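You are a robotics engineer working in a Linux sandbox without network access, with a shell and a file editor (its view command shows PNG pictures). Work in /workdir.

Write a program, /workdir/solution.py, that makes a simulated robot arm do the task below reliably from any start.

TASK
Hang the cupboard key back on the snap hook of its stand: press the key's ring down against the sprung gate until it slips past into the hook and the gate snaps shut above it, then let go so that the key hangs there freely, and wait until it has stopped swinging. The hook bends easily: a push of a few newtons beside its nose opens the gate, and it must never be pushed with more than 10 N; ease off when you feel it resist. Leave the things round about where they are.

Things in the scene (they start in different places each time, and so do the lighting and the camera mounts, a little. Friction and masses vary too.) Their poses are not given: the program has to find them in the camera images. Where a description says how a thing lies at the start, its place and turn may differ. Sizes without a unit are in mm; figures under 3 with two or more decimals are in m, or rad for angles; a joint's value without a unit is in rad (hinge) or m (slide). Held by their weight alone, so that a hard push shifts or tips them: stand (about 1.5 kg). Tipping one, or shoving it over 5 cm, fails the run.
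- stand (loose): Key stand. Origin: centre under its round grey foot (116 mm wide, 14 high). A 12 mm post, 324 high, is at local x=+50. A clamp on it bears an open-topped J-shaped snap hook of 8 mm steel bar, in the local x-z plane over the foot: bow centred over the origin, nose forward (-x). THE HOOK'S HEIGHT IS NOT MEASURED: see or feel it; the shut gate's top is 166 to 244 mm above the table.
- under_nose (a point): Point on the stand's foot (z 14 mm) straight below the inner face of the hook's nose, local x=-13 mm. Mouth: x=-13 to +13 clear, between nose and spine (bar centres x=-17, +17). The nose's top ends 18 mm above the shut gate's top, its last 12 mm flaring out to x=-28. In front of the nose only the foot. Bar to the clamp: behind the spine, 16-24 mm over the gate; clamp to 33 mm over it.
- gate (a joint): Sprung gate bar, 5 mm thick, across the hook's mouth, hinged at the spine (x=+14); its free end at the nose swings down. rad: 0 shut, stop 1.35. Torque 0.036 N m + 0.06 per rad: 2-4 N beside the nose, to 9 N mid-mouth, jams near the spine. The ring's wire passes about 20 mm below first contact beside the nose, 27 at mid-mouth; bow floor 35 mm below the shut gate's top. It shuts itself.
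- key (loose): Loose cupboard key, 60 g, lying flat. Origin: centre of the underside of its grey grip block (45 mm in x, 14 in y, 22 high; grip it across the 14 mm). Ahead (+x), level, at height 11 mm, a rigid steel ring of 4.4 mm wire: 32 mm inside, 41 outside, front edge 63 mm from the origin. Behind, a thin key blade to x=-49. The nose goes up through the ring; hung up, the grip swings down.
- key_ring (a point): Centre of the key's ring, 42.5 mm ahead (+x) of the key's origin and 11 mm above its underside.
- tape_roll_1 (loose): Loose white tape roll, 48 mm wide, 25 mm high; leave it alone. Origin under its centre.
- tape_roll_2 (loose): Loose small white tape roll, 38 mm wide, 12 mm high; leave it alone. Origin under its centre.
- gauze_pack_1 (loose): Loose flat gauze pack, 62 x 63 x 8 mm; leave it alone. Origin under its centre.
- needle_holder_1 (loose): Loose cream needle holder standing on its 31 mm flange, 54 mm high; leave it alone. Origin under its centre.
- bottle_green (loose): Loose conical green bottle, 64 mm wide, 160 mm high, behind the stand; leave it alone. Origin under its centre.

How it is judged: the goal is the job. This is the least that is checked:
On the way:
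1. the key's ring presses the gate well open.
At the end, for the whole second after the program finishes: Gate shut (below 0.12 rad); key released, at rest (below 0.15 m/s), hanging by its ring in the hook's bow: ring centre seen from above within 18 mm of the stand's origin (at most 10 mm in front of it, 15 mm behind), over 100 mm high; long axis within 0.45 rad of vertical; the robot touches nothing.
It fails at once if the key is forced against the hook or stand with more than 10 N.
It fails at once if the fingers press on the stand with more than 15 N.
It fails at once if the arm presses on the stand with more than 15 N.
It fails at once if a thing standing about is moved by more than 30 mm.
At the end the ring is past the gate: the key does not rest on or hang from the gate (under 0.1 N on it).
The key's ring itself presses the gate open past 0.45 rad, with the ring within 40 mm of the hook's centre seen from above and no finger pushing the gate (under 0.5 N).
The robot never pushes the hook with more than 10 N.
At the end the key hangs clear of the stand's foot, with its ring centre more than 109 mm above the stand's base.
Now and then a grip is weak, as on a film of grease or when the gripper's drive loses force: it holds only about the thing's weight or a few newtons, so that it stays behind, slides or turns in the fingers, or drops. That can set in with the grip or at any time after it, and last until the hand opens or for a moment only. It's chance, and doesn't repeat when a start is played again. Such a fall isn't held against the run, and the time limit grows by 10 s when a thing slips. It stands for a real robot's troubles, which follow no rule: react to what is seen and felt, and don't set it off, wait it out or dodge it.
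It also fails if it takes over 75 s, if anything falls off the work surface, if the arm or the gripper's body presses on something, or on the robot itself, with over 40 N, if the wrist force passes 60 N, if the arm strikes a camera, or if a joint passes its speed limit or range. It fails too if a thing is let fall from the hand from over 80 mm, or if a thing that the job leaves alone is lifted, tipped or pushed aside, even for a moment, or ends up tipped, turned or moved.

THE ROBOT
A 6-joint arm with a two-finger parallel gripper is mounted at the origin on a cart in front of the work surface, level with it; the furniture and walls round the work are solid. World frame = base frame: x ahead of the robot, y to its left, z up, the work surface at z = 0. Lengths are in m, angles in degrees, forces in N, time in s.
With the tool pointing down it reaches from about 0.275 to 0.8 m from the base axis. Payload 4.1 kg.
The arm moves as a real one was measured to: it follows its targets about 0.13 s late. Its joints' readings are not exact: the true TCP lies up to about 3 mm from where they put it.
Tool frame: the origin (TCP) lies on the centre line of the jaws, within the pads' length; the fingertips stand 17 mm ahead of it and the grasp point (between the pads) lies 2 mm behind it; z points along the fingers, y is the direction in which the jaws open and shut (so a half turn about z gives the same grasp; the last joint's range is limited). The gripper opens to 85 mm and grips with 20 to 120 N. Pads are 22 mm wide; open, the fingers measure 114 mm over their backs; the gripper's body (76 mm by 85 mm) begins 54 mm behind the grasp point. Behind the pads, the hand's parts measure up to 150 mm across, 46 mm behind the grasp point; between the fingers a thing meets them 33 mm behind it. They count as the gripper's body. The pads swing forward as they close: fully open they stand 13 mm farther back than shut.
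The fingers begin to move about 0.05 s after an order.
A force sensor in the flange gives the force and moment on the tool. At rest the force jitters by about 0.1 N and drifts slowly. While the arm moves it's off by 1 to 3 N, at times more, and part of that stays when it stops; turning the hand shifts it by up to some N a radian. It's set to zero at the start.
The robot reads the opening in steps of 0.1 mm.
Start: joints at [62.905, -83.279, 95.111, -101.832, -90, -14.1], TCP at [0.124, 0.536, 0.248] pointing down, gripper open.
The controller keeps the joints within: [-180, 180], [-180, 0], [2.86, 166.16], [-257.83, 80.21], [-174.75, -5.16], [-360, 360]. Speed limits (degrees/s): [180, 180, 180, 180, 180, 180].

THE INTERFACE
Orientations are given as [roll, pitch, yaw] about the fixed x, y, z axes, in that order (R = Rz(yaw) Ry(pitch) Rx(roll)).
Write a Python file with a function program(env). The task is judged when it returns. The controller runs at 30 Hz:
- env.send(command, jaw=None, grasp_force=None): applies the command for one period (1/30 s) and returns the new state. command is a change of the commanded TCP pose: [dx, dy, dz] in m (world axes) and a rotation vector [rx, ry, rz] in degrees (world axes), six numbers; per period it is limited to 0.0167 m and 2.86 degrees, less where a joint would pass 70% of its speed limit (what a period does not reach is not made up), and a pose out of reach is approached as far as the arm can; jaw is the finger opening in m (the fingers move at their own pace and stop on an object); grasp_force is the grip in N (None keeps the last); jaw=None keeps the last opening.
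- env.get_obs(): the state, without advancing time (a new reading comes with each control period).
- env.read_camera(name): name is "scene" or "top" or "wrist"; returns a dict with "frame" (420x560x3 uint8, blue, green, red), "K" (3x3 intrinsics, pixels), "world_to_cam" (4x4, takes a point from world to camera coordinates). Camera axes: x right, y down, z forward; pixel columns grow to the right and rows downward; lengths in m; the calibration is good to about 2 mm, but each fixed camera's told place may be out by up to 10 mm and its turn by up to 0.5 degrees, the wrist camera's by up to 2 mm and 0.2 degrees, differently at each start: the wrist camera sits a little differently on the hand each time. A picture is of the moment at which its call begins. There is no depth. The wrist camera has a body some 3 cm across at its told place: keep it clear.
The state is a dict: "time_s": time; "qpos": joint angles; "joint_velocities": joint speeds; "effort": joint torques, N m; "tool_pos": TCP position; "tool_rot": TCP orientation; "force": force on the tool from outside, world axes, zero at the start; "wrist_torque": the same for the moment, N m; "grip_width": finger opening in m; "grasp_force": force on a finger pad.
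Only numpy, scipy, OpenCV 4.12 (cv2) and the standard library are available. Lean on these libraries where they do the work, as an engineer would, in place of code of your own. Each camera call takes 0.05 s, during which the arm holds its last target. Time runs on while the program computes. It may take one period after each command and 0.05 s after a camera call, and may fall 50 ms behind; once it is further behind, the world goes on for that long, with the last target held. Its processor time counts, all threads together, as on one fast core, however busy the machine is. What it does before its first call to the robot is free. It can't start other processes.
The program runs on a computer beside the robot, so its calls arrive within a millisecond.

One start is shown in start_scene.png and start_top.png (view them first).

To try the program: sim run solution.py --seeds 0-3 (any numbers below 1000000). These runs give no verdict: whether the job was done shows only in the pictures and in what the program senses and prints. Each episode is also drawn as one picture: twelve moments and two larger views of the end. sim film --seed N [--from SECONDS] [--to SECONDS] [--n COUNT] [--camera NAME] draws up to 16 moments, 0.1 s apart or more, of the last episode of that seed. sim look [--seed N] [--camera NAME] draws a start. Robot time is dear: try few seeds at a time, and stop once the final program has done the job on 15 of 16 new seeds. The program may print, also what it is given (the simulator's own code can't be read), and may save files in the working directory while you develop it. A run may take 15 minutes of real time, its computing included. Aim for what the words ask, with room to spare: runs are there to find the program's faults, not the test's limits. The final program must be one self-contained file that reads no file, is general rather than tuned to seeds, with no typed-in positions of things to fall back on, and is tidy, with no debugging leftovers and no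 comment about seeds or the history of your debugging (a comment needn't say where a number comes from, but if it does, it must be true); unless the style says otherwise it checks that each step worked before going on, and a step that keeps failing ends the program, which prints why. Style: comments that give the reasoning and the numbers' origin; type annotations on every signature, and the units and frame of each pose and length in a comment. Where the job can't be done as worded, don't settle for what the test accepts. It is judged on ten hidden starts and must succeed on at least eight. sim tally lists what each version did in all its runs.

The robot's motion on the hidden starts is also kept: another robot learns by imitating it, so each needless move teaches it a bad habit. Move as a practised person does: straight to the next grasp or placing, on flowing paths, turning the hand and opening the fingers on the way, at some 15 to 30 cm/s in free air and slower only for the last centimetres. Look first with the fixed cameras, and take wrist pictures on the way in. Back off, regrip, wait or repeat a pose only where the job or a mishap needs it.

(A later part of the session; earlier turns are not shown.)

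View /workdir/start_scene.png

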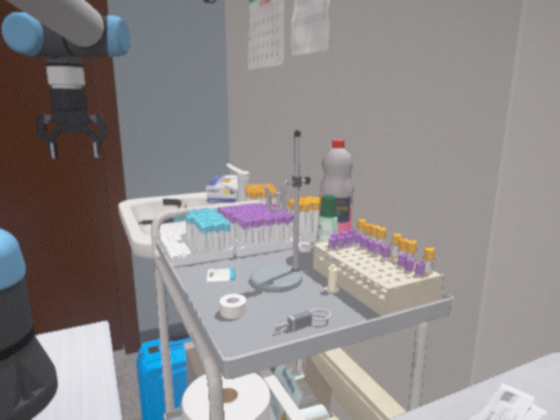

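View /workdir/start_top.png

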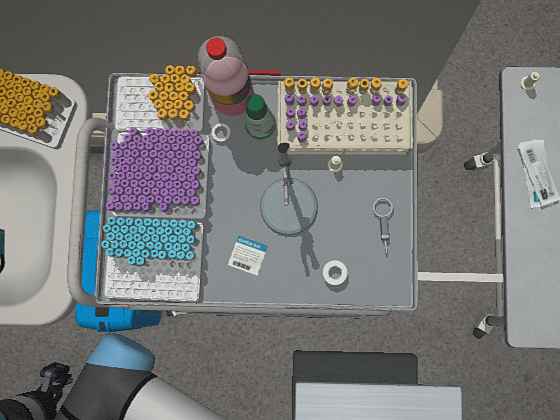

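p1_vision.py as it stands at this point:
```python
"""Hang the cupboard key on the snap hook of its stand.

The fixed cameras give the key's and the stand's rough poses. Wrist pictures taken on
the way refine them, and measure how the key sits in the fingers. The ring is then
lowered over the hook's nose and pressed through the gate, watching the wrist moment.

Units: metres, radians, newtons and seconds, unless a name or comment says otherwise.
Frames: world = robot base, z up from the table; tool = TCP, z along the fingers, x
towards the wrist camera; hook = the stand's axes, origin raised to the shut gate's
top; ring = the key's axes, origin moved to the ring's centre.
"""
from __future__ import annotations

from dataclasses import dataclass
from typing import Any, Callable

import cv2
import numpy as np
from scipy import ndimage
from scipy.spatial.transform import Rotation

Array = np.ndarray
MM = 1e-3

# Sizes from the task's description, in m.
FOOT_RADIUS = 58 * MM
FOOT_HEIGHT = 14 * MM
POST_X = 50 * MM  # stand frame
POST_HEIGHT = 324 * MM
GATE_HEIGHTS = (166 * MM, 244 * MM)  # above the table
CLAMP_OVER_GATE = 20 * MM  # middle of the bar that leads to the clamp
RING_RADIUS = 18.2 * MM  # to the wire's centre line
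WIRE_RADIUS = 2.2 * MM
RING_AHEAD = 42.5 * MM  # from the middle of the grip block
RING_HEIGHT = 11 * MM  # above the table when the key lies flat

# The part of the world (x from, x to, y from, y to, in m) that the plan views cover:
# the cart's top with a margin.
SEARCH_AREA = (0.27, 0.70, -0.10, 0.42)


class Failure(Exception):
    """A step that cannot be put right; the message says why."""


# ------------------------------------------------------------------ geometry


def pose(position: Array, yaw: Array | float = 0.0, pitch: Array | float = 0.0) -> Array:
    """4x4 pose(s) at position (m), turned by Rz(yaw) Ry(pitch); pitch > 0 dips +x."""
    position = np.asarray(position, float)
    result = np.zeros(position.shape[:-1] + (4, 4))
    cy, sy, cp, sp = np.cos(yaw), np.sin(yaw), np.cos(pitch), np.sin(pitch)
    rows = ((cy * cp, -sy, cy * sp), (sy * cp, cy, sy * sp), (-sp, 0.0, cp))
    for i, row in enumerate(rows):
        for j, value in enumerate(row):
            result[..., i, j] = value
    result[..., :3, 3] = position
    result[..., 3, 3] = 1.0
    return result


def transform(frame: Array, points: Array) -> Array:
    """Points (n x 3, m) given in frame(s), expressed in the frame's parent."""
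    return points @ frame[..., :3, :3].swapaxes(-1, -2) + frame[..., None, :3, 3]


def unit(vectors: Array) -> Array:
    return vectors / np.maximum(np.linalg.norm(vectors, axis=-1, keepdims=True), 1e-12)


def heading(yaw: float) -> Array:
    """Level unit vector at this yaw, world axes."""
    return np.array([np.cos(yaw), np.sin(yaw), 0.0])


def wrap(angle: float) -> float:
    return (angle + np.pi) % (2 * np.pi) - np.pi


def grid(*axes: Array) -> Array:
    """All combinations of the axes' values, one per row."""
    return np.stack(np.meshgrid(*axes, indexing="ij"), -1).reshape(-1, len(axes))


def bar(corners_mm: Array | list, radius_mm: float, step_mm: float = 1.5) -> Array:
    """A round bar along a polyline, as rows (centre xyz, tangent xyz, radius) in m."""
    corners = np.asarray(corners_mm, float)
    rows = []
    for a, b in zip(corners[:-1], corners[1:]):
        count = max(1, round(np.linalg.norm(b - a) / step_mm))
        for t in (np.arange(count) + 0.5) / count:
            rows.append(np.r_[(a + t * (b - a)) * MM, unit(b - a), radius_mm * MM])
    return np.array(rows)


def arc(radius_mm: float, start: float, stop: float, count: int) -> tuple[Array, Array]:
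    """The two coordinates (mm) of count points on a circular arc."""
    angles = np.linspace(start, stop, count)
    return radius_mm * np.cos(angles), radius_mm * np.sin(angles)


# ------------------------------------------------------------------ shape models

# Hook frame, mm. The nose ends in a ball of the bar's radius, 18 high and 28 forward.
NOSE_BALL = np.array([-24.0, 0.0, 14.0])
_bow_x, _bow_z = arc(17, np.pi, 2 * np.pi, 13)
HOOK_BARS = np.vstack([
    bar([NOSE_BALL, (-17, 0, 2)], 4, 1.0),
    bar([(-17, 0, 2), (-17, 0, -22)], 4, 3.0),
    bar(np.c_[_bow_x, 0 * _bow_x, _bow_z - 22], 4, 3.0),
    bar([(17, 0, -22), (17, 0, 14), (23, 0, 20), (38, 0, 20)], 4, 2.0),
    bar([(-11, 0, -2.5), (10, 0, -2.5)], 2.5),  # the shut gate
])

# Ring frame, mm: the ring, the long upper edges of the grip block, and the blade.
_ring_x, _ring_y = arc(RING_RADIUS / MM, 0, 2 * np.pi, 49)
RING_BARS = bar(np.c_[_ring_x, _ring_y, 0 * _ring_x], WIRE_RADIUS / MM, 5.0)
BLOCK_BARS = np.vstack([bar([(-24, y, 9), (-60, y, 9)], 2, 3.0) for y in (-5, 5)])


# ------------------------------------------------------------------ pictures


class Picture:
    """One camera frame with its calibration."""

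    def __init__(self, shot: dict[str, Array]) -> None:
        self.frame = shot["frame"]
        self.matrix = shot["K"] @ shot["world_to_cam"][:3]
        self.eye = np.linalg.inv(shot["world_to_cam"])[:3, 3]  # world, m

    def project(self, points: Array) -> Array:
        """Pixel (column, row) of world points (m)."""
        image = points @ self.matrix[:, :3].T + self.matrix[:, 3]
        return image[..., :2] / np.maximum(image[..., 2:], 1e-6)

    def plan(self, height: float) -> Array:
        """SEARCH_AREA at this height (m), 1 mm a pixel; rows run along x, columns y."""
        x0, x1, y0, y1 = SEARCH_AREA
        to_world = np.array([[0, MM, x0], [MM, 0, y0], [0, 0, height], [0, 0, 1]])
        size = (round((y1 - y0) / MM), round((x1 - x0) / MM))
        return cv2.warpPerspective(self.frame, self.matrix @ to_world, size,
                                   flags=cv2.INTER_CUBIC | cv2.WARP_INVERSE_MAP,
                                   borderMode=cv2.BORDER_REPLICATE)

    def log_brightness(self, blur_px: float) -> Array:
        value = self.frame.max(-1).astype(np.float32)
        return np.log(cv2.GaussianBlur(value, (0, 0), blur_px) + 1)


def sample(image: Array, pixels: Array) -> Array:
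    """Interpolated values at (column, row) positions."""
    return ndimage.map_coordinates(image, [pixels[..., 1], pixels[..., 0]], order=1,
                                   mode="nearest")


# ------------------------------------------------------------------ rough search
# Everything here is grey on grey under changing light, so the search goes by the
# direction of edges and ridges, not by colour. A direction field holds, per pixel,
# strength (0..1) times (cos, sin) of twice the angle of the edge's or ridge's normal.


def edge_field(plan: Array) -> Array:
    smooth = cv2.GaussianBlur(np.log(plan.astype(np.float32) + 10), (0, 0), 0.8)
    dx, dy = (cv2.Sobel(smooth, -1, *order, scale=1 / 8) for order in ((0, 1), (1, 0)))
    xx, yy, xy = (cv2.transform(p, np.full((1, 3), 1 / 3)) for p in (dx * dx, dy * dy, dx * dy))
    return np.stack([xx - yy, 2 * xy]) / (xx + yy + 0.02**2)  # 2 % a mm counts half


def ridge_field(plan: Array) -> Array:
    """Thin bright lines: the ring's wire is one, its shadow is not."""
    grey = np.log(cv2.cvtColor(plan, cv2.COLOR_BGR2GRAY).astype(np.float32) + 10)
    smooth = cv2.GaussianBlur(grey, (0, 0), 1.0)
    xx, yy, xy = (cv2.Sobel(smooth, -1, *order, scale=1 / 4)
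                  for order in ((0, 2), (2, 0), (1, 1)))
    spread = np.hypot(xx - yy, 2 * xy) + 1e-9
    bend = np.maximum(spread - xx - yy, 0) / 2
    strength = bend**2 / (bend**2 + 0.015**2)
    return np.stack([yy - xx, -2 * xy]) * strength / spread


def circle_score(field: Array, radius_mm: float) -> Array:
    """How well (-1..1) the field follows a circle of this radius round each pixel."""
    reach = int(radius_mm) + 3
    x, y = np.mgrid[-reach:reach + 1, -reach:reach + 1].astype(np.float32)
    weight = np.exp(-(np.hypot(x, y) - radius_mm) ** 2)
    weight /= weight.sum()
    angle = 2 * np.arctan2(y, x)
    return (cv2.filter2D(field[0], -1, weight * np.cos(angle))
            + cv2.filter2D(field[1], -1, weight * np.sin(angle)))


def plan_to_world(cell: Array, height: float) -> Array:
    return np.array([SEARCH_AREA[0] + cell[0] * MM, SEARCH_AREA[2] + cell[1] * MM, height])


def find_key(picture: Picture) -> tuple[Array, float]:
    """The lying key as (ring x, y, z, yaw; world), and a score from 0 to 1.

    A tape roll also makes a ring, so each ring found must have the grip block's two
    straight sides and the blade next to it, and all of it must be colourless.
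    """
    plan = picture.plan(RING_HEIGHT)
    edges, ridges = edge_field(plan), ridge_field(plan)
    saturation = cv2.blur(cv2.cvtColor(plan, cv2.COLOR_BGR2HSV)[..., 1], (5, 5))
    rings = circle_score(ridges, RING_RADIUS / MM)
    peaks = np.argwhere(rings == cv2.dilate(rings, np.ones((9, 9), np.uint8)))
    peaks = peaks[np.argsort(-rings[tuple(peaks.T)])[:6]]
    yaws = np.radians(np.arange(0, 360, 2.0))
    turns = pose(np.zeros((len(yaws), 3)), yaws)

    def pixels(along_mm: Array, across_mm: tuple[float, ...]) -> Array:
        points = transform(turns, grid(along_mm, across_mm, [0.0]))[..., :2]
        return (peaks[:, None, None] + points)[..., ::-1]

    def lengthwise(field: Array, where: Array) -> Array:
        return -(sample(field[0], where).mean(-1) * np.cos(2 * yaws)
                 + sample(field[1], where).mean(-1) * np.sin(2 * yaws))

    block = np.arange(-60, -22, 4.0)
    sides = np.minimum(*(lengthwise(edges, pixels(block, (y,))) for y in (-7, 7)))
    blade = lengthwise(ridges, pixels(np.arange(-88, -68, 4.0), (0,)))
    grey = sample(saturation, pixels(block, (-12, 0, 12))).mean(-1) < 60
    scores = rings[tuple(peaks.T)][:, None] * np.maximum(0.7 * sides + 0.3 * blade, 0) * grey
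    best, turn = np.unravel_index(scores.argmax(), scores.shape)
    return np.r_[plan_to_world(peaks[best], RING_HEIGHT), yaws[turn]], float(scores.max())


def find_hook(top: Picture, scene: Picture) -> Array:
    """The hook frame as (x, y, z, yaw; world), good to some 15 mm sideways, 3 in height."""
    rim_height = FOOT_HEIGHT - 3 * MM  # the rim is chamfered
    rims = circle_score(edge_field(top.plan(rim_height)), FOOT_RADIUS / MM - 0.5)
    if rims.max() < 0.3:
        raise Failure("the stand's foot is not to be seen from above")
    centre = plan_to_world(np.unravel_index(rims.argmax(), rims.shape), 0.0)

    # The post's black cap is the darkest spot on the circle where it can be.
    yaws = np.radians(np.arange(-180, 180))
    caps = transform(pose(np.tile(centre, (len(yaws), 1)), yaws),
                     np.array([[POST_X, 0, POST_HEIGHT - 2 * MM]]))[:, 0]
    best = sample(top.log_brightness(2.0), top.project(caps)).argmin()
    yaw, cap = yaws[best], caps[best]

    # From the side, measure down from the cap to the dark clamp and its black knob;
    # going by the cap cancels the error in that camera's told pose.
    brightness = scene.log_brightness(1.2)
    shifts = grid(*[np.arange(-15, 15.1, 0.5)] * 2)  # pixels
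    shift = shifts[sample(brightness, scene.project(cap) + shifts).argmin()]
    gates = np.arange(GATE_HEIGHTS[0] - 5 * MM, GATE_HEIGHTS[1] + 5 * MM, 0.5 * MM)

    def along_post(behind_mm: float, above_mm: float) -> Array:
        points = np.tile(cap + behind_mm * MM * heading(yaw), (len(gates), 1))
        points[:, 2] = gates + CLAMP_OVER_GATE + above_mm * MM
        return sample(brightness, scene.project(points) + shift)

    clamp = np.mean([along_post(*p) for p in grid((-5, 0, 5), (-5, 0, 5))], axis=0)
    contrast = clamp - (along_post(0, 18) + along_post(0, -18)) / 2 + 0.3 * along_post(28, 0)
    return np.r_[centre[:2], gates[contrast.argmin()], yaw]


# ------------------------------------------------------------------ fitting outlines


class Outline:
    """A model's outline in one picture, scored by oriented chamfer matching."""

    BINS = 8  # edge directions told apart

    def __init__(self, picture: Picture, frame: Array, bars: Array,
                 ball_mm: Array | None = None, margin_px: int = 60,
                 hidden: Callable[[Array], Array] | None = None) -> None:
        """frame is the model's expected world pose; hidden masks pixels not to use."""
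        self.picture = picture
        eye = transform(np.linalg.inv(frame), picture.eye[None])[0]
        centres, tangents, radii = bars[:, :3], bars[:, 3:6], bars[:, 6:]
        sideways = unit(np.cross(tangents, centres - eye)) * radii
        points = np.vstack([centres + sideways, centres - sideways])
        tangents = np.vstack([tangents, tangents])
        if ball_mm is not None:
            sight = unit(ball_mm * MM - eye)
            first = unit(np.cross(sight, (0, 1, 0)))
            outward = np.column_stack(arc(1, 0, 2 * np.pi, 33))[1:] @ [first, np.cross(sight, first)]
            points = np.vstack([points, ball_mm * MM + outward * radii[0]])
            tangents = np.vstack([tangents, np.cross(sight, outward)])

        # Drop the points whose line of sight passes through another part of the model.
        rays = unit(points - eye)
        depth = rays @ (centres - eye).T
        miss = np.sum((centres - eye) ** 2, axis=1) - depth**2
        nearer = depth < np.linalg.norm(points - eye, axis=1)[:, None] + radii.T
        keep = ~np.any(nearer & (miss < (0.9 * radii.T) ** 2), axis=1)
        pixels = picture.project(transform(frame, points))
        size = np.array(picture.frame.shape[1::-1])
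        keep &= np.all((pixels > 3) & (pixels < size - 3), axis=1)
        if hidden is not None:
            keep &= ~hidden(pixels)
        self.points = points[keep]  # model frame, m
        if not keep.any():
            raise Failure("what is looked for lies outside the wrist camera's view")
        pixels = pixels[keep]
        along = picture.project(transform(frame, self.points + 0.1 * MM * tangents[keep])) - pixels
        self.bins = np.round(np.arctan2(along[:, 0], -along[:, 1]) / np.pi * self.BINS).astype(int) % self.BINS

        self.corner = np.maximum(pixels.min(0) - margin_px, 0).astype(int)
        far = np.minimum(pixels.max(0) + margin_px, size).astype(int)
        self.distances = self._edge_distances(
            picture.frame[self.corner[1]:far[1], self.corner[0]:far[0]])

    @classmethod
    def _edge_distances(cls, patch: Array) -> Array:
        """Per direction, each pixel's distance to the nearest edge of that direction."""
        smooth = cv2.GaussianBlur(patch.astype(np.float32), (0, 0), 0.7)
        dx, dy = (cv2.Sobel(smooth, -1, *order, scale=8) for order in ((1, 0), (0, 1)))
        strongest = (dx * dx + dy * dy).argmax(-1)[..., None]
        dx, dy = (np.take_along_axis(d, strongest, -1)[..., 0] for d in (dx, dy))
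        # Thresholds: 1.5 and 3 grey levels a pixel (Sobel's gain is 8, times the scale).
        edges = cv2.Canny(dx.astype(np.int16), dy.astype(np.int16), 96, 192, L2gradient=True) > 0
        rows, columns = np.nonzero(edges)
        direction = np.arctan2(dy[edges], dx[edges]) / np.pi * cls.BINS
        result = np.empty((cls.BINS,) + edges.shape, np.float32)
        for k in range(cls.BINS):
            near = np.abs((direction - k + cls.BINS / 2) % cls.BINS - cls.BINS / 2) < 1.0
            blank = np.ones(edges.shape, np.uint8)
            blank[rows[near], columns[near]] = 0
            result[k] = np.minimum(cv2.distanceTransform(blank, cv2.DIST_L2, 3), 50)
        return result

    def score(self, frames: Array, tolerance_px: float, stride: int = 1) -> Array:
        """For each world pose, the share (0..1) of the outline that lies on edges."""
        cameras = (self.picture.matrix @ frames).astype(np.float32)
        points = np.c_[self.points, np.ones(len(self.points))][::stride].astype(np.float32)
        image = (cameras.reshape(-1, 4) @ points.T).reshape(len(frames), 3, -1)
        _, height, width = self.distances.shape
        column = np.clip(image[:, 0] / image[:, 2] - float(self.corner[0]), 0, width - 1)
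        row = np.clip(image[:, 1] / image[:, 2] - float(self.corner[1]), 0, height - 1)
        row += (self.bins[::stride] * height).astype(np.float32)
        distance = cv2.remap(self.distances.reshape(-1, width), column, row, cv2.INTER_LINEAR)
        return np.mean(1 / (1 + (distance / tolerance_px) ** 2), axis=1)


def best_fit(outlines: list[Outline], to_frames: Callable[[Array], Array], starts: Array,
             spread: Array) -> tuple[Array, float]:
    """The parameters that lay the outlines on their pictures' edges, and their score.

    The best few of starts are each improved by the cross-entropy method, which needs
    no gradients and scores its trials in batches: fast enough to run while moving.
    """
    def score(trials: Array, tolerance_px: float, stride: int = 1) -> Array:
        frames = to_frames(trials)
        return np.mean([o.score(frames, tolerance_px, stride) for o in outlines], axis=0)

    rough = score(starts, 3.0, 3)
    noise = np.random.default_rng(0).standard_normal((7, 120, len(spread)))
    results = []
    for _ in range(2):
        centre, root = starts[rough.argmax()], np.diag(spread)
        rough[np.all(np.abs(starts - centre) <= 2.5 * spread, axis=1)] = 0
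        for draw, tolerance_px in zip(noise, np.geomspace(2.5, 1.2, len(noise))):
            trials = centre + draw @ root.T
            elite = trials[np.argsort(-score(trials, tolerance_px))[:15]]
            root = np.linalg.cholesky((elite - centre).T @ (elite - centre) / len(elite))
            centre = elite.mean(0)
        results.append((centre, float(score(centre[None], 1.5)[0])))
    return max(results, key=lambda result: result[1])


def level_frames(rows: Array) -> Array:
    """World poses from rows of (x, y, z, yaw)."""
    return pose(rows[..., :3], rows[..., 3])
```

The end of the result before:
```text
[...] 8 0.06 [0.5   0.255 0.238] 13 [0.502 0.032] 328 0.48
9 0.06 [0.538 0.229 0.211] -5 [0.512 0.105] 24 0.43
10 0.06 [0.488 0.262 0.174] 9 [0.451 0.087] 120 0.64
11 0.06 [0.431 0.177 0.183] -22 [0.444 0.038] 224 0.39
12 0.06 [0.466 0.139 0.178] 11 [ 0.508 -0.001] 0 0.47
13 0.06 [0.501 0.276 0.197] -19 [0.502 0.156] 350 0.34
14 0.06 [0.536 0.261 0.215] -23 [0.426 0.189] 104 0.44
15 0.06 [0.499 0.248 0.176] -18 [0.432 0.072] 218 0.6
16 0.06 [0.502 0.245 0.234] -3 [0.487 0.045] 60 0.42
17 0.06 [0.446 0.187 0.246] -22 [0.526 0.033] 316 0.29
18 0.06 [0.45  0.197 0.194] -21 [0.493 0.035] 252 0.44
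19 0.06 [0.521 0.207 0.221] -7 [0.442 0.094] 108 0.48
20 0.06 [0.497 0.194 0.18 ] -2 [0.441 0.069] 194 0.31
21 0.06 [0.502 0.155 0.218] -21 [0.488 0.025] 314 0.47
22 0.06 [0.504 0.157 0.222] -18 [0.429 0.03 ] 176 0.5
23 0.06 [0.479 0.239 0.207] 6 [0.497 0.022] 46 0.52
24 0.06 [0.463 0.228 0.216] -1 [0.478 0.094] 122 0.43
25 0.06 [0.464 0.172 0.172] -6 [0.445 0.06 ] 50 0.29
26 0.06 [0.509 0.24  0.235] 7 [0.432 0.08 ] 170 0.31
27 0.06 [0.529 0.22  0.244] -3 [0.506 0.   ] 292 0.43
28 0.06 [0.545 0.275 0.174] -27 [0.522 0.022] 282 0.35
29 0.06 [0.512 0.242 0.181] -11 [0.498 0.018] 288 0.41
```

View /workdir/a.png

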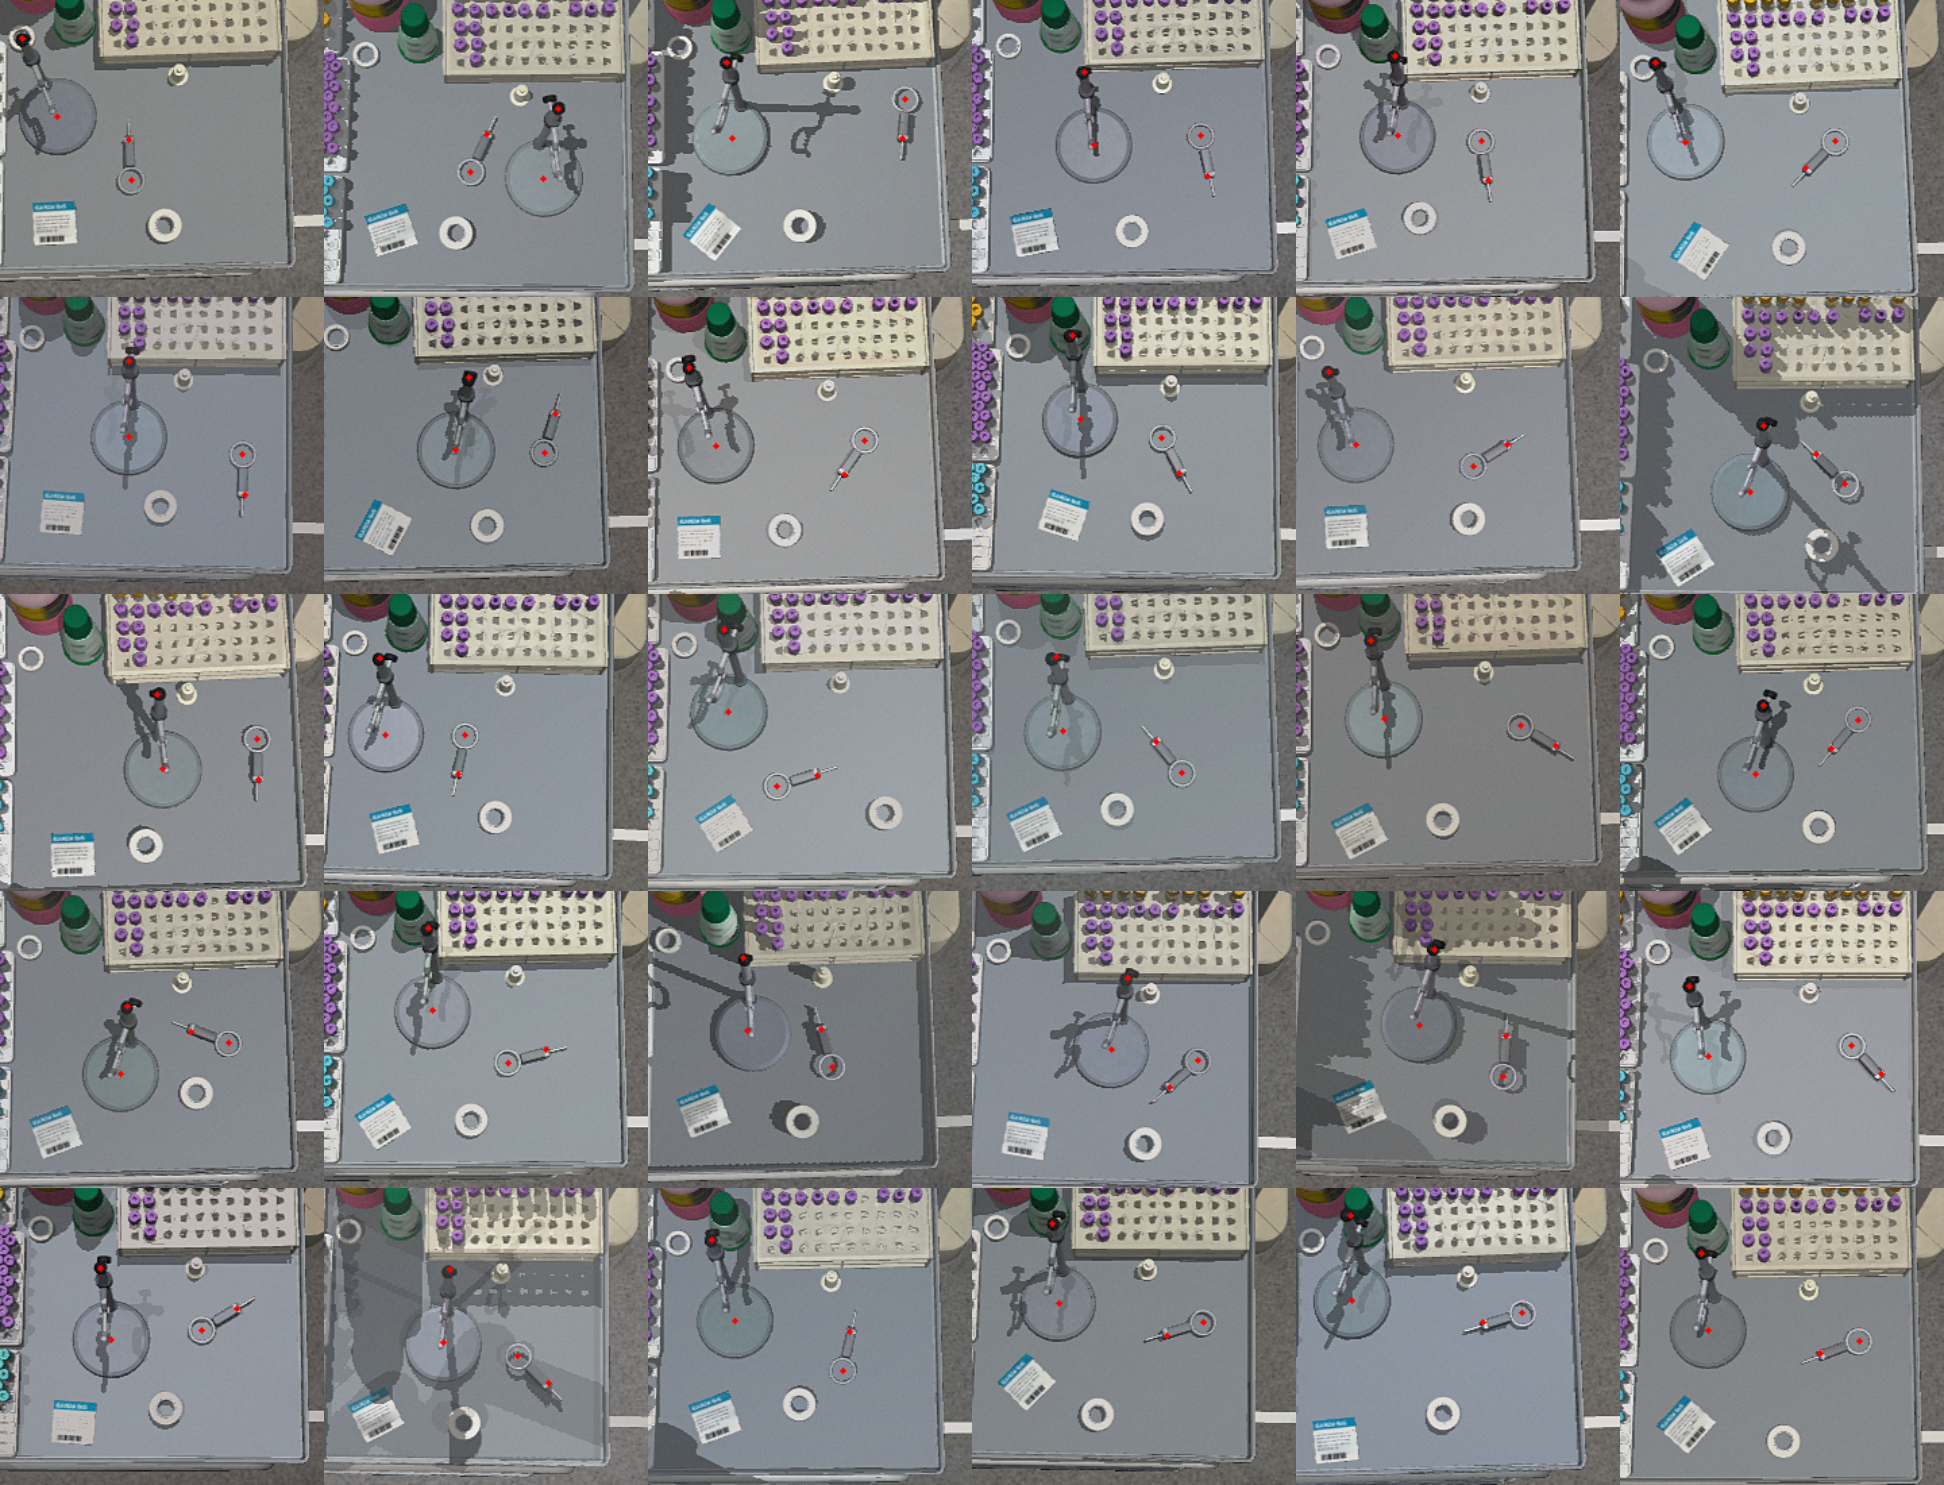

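```bash
cd /workdir; cat > t2.py <<'E'
from p1_vision import *
import pickle,time
np.set_printoptions(precision=4,suppress=True)
d=pickle.load(open('d/ex.pkl','rb'));P=d['pics'];h0,k0=pickle.load(open('d/R.pkl','rb'))[2]
def draw(o,fr,s=5):
    px=o.picture.project(transform(fr,o.points));c=((px.min(0)+px.max(0))/2).astype(int);x=np.clip(c[0]-60,0,440);y=np.clip(c[1]-80,0,260)
    im=cv2.resize(o.picture.frame[y:y+160,x:x+120],None,fx=s,fy=s,interpolation=cv2.INTER_CUBIC)
    for p in px: cv2.circle(im,tuple(((p-[x,y]+.5)*s).astype(int)),1,(0,0,255),-1)
    return im
ims=[]
for i in(2,3,4):
    t=time.time();o=Outline(Picture(P[i][1]),level_frames(k0),np.vstack([RING_BARS,BLOCK_BARS]));t1=time.time()
    r=np.arange(-24,25,2)*MM
    k,s=best_fit([o],level_frames,k0+grid(r,r,[0],[0]),np.array([.0015,.0015,.001,.05]));print(k,s,t1-t,time.time()-t1)
ims.append(draw(o,level_frames(k)))
O=[]
for i in(7,8,9):
    t=time.time();o=Outline(Picture(P[i][1]),level_frames(h0),HOOK_BARS,NOSE_BALL);t1=time.time();O.append(o)
    h,s=best_fit([o],level_frames,h0+grid(r,r,[0],[0]),np.array([.0015,.0015,.002,.04]));print(h,s,t1-t,time.time()-t1)
O=[Outline(Picture(P[i][1]),level_frames(h),HOOK_BARS,NOSE_BALL) for i in (0,7,8,9,10)]
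h,s=best_fit(O,level_frames,h[None],np.array([.0015,.0015,.002,.04]));print(h,s)
ims+=[draw(o,level_frames(h)) for o in O]
cv2.imwrite('a.png',np.vstack([np.hstack(ims[:3]),np.hstack(ims[3:])]))
E
python3 t2.py
```

View /workdir/a.png

```text
[ 0.5471 -0.0161  0.0077  6.1797] 0.7426159977912903 0.008109807968139648 0.006251811981201172
[ 0.5477 -0.0162  0.0097  6.1513] 0.6820108890533447 0.006539344787597656 0.004229545593261719
[ 0.5466 -0.0156  0.0063  6.1753] 0.678860604763031 0.007812738418579102 0.004400491714477539
[ 0.4977  0.2504  0.2109 -0.315 ] 0.7891677021980286 0.002579212188720703 0.0028362274169921875
[ 0.4978  0.2495  0.2098 -0.3289] 0.8791133165359497 0.0018320083618164062 0.0022978782653808594
[ 0.4966  0.2484  0.1986 -0.327 ] 0.806871771812439 0.0028998851776123047 0.002947092056274414
[ 0.4991  0.2476  0.1954 -0.3215] 0.5778639912605286
```

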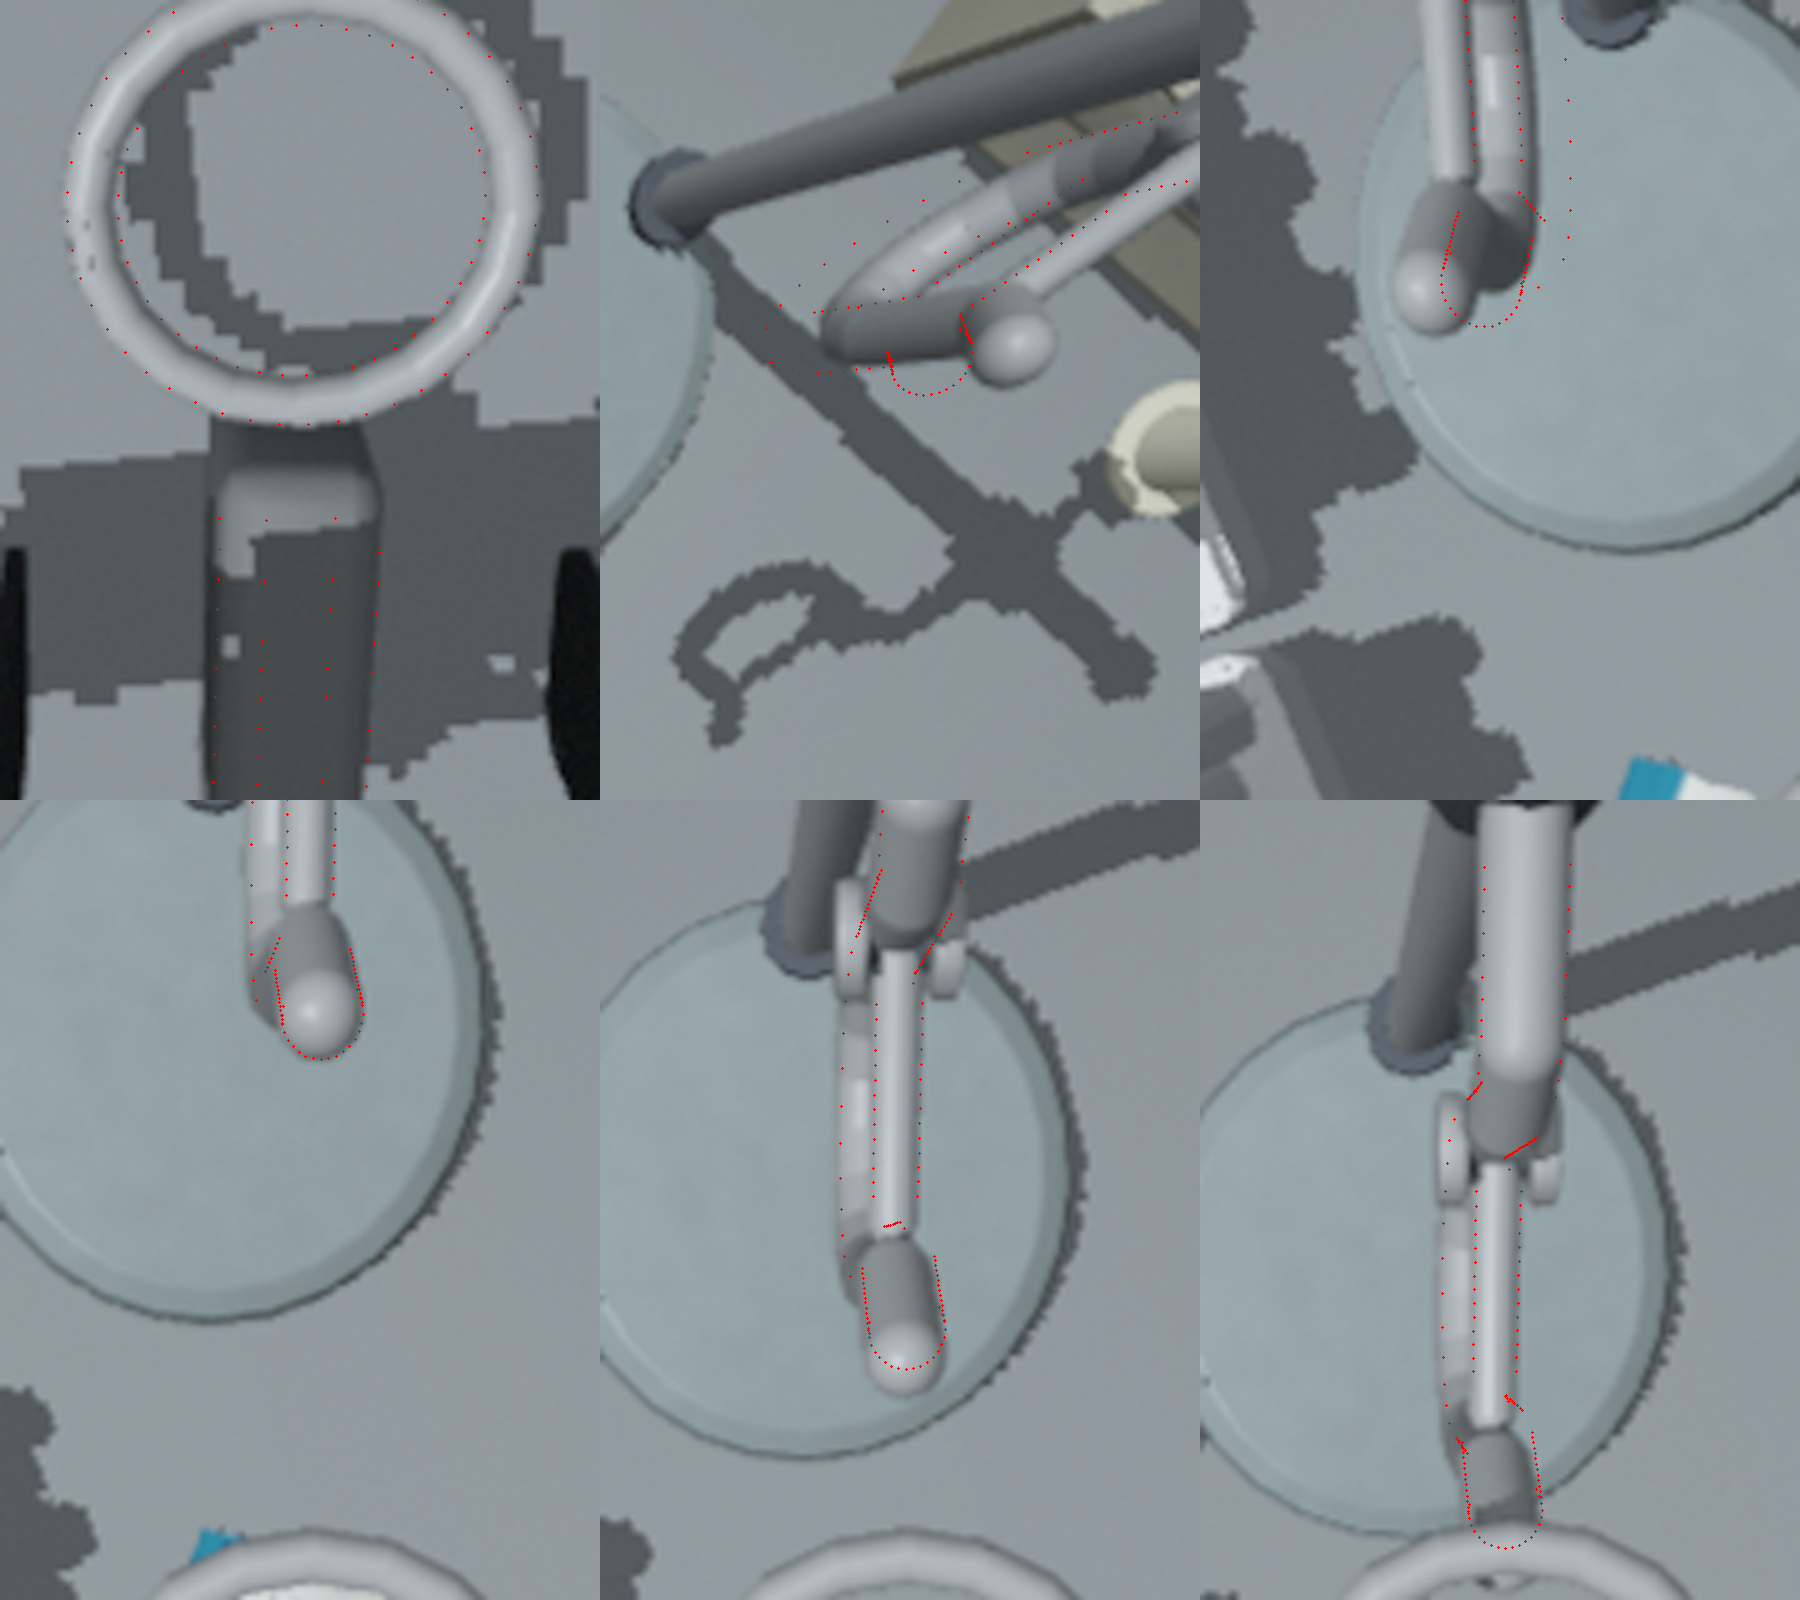

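```bash
cd /workdir; python3 - <<'E'
s=open('p1_vision.py').read()
s=s.replace('''        self.bins = np.round(np.arctan2(along[:, 0], -along[:, 1]) / np.pi * self.BINS).astype(int) % self.BINS
''','''        normal = np.arctan2(along[:, 0], -along[:, 1])
        self.bins = np.round(normal / np.pi * self.BINS).astype(int) % self.BINS
        self.weights = np.sum(along**2, axis=1)  # a bar seen end on says little
''').replace("return np.mean(1 / (1 + (distance / tolerance_px) ** 2), axis=1)","return np.average(1 / (1 + (distance / tolerance_px) ** 2), 1, self.weights[::stride])")
open('p1_vision.py','w').write(s)
s=open('t2.py').read()
s=s[:s.index("O=[]")]+'''
obs={0:(440+412/5-.5,345/5-.5),7:(170+228/5-.5,292/5-.5),8:(250+343/5-.5,213/5-.5),9:(250+335/5-.5,557/5-.5)}
from scipy.optimize import least_squares
for ks in((0,7,8,9),(7,8,9)):
  q=least_squares(lambda p:np.concatenate([Picture(P[i][1]).project(p)-obs[i] for i in ks]),h0[:3]);print(q.x,q.fun)
h=np.array([.4978,.2495,.216,-.32])
for it in range(2):
  O=[Outline(Picture(P[i][1]),level_frames(h),HOOK_BARS,NOSE_BALL) for i in (0,7,8,9,10)]
  h,s=best_fit(O,level_frames,h[None],np.array([.0015,.0015,.002,.04]));print(h,s,transform(level_frames(h),NOSE_BALL[None]*MM))
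ims+=[draw(o,level_frames(h)) for o in O]
cv2.imwrite('a.png',np.vstack([np.hstack(ims[:3]),np.hstack(ims[3:])]))
'''
open('t2.py','w').write(s)
E
python3 t2.py
```

View /workdir/a.png

```text
[ 0.5471 -0.0161  0.0076  6.18  ] 0.7461712857210381 0.00693821907043457 0.00574946403503418
[ 0.5477 -0.0162  0.0096  6.1508] 0.6942298066337599 0.006888628005981445 0.00537109375
[ 0.5466 -0.0156  0.0064  6.1778] 0.7018042308717942 0.0077702999114990234 0.005510568618774414
[0.475  0.2577 0.2272] [-0.4628  0.3309 -0.607  -0.7079  0.6132 -0.1062 -0.1005  0.415 ]
[0.475  0.2576 0.2257] [ 0.0513 -0.4589  0.3008  0.289  -0.3738  0.1739]
[ 0.4976  0.25    0.2123 -0.3207] 0.7805717604886739 [[0.4748 0.2576 0.2263]]
[ 0.4976  0.25    0.2123 -0.3205] 0.7801133780251224 [[0.4748 0.2575 0.2263]]
```

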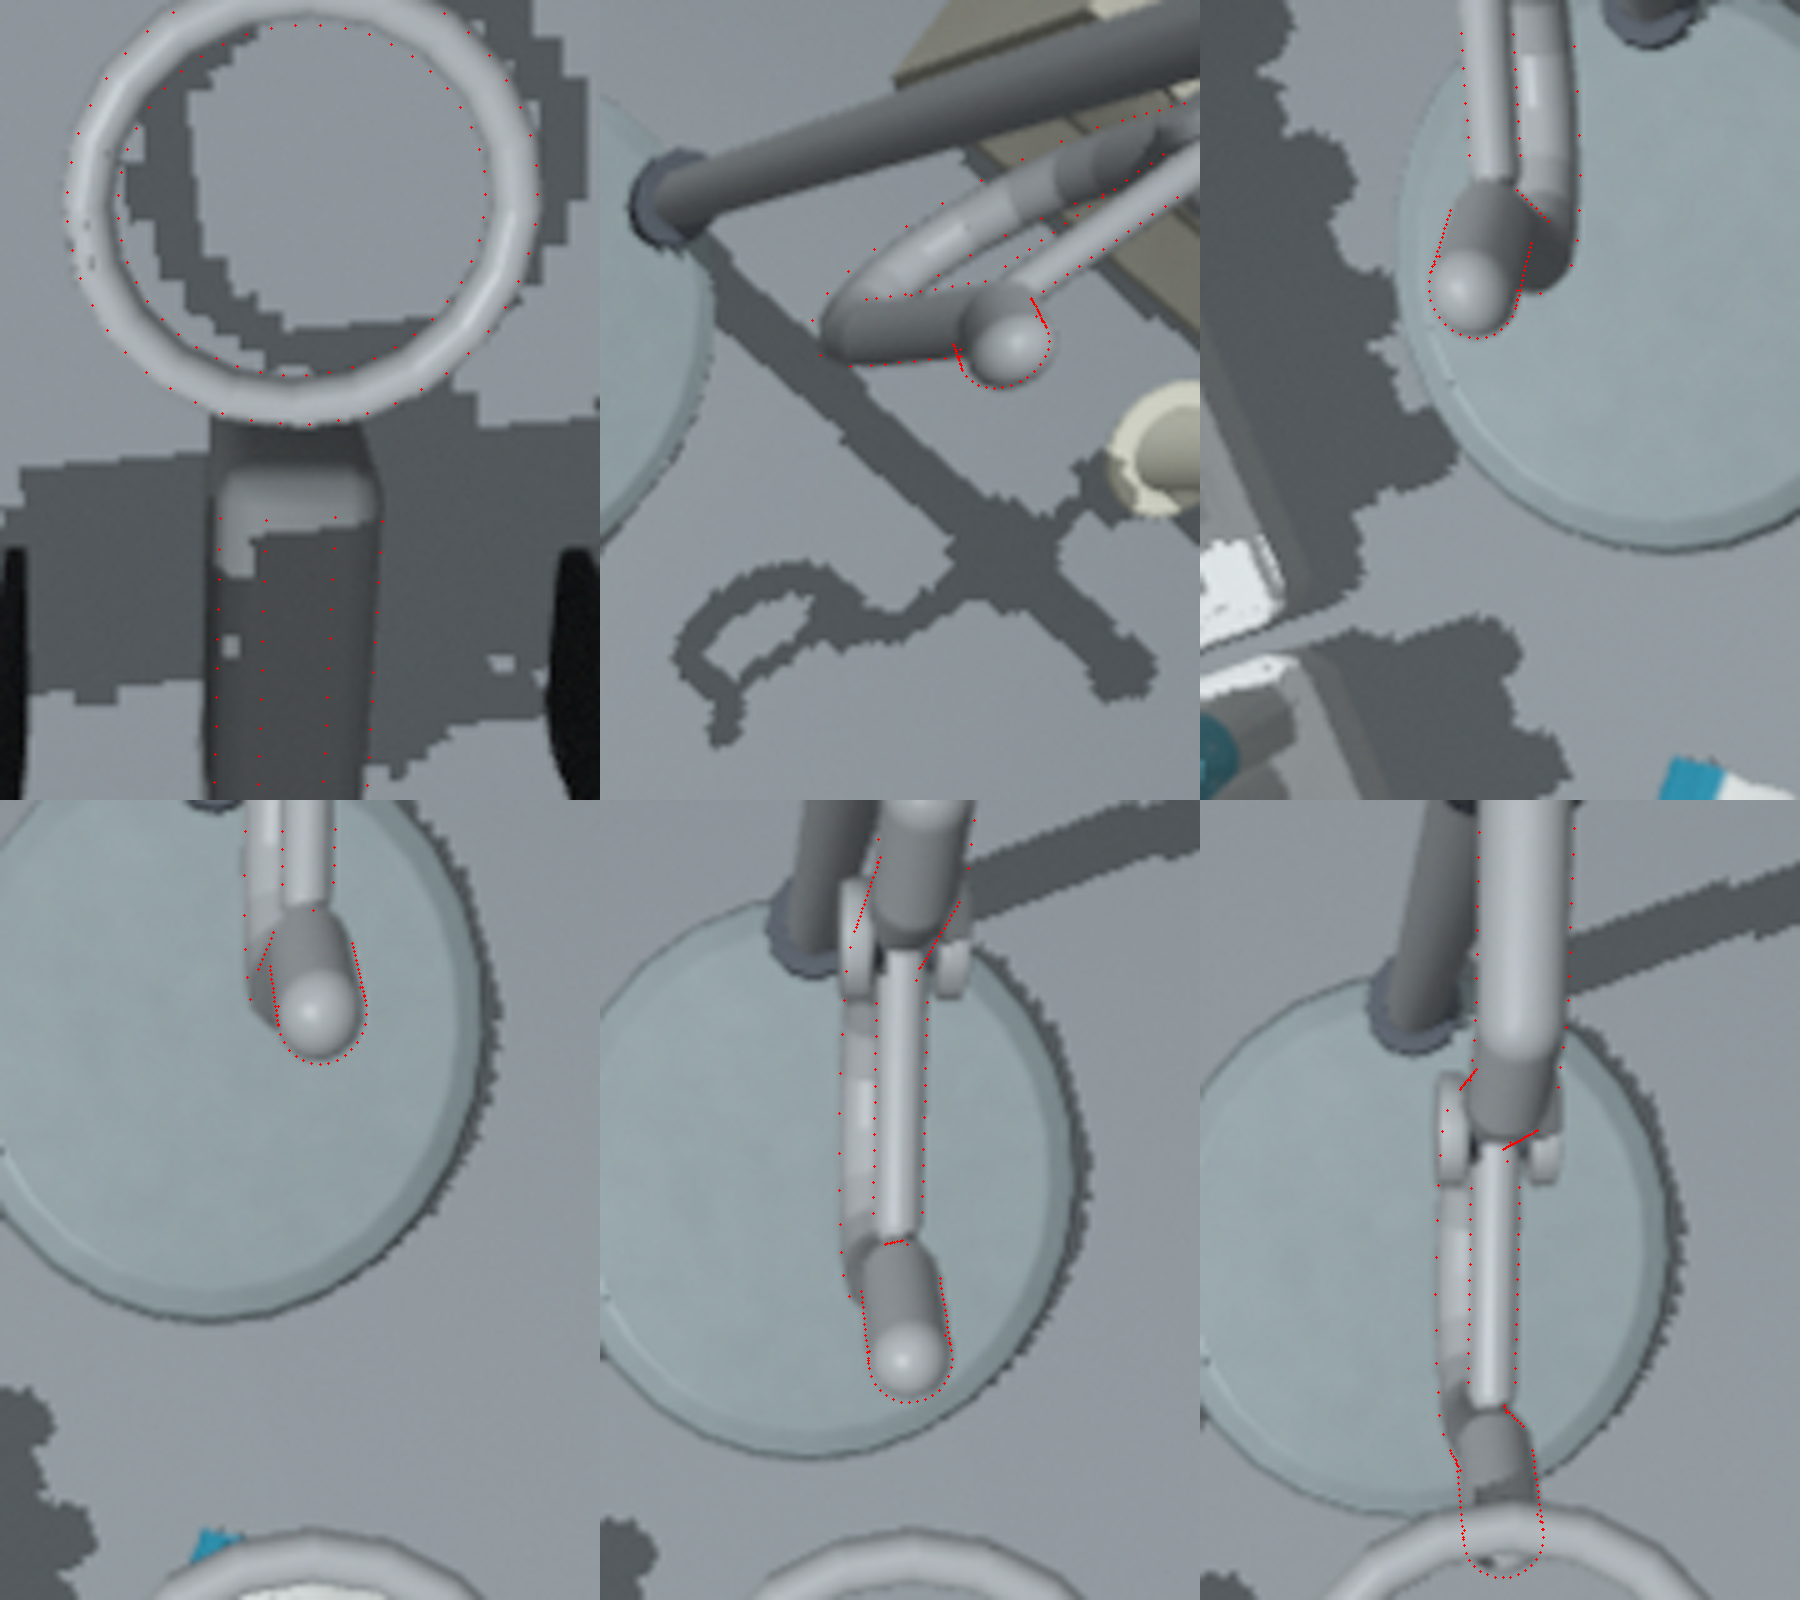

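```bash
cd /workdir; cat > t3.py <<'E'
from p1_vision import *
import pickle
np.set_printoptions(precision=4,suppress=True)
d=pickle.load(open('d/ex.pkl','rb'));P=d['pics']
h=np.array([.4976,.25,.2123,-.32]);k=np.array([0.5471,-0.0161,0.0086,6.18])
for dr in (0,.15,.3,.45,.6):
  B=HOOK_BARS.copy();B[:,6]-=dr*MM
  O=[Outline(Picture(P[i][1]),level_frames(h),B,NOSE_BALL) for i in (7,8,9,10)]
  print(dr,best_fit(O,level_frames,h[None],np.array([.0015,.0015,.002,.04])))
  B=RING_BARS.copy();B[:,6]-=dr*MM
  for i in (2,3,4):
    print('    ',best_fit([Outline(Picture(P[i][1]),level_frames(k),B)],level_frames,k[None],np.array([.0015,.0015,.002,.001])))
E
python3 t3.py
```

```text
0 (array([ 0.4976,  0.25  ,  0.212 , -0.3209]), 0.7950615646756518)
     (array([ 0.5468, -0.016 ,  0.0062,  6.1793]), 0.7890190964739688)
     (array([ 0.5466, -0.0157,  0.0054,  6.1781]), 0.7929041496833406)
     (array([ 0.5467, -0.0156,  0.0066,  6.1809]), 0.8032457057397511)
0.15 (array([ 0.4974,  0.25  ,  0.2123, -0.3187]), 0.7962367592359222)
     (array([ 0.5471, -0.0158,  0.0068,  6.1796]), 0.8267427595474017)
     (array([ 0.5475, -0.0158,  0.0084,  6.18  ]), 0.8223877854290201)
     (array([ 0.547 , -0.0157,  0.0075,  6.181 ]), 0.8157328318458167)
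0.3 (array([ 0.4972,  0.2499,  0.2127, -0.3189]), 0.7979845133150466)
     (array([ 0.5477, -0.0153,  0.0092,  6.1796]), 0.8768669701807399)
     (array([ 0.5477, -0.0156,  0.0091,  6.1813]), 0.8634836709808041)
     (array([ 0.5476, -0.0157,  0.0092,  6.1812]), 0.8494296915916778)
0.45 (array([ 0.4971,  0.2499,  0.2131, -0.3172]), 0.783503811795591)
     (array([ 0.5479, -0.0153,  0.01  ,  6.1795]), 0.9197657027613159)
     (array([ 0.5478, -0.0154,  0.0099,  6.1815]), 0.9079143993334654)
     (array([ 0.5478, -0.0154,  0.0101,  6.1813]), 0.8900883346911362)
0.6 (array([ 0.4985,  0.2503,  0.2121, -0.3206]), 0.7831036501139111)
     (array([ 0.548 , -0.0152,  0.0103,  6.1796]), 0.9452882713606383)
     (array([ 0.5479, -0.0153,  0.0105,  6.182 ]), 0.9397541289957775)
     (array([ 0.548 , -0.0153,  0.0107,  6.1817]), 0.9213379543363039)
```

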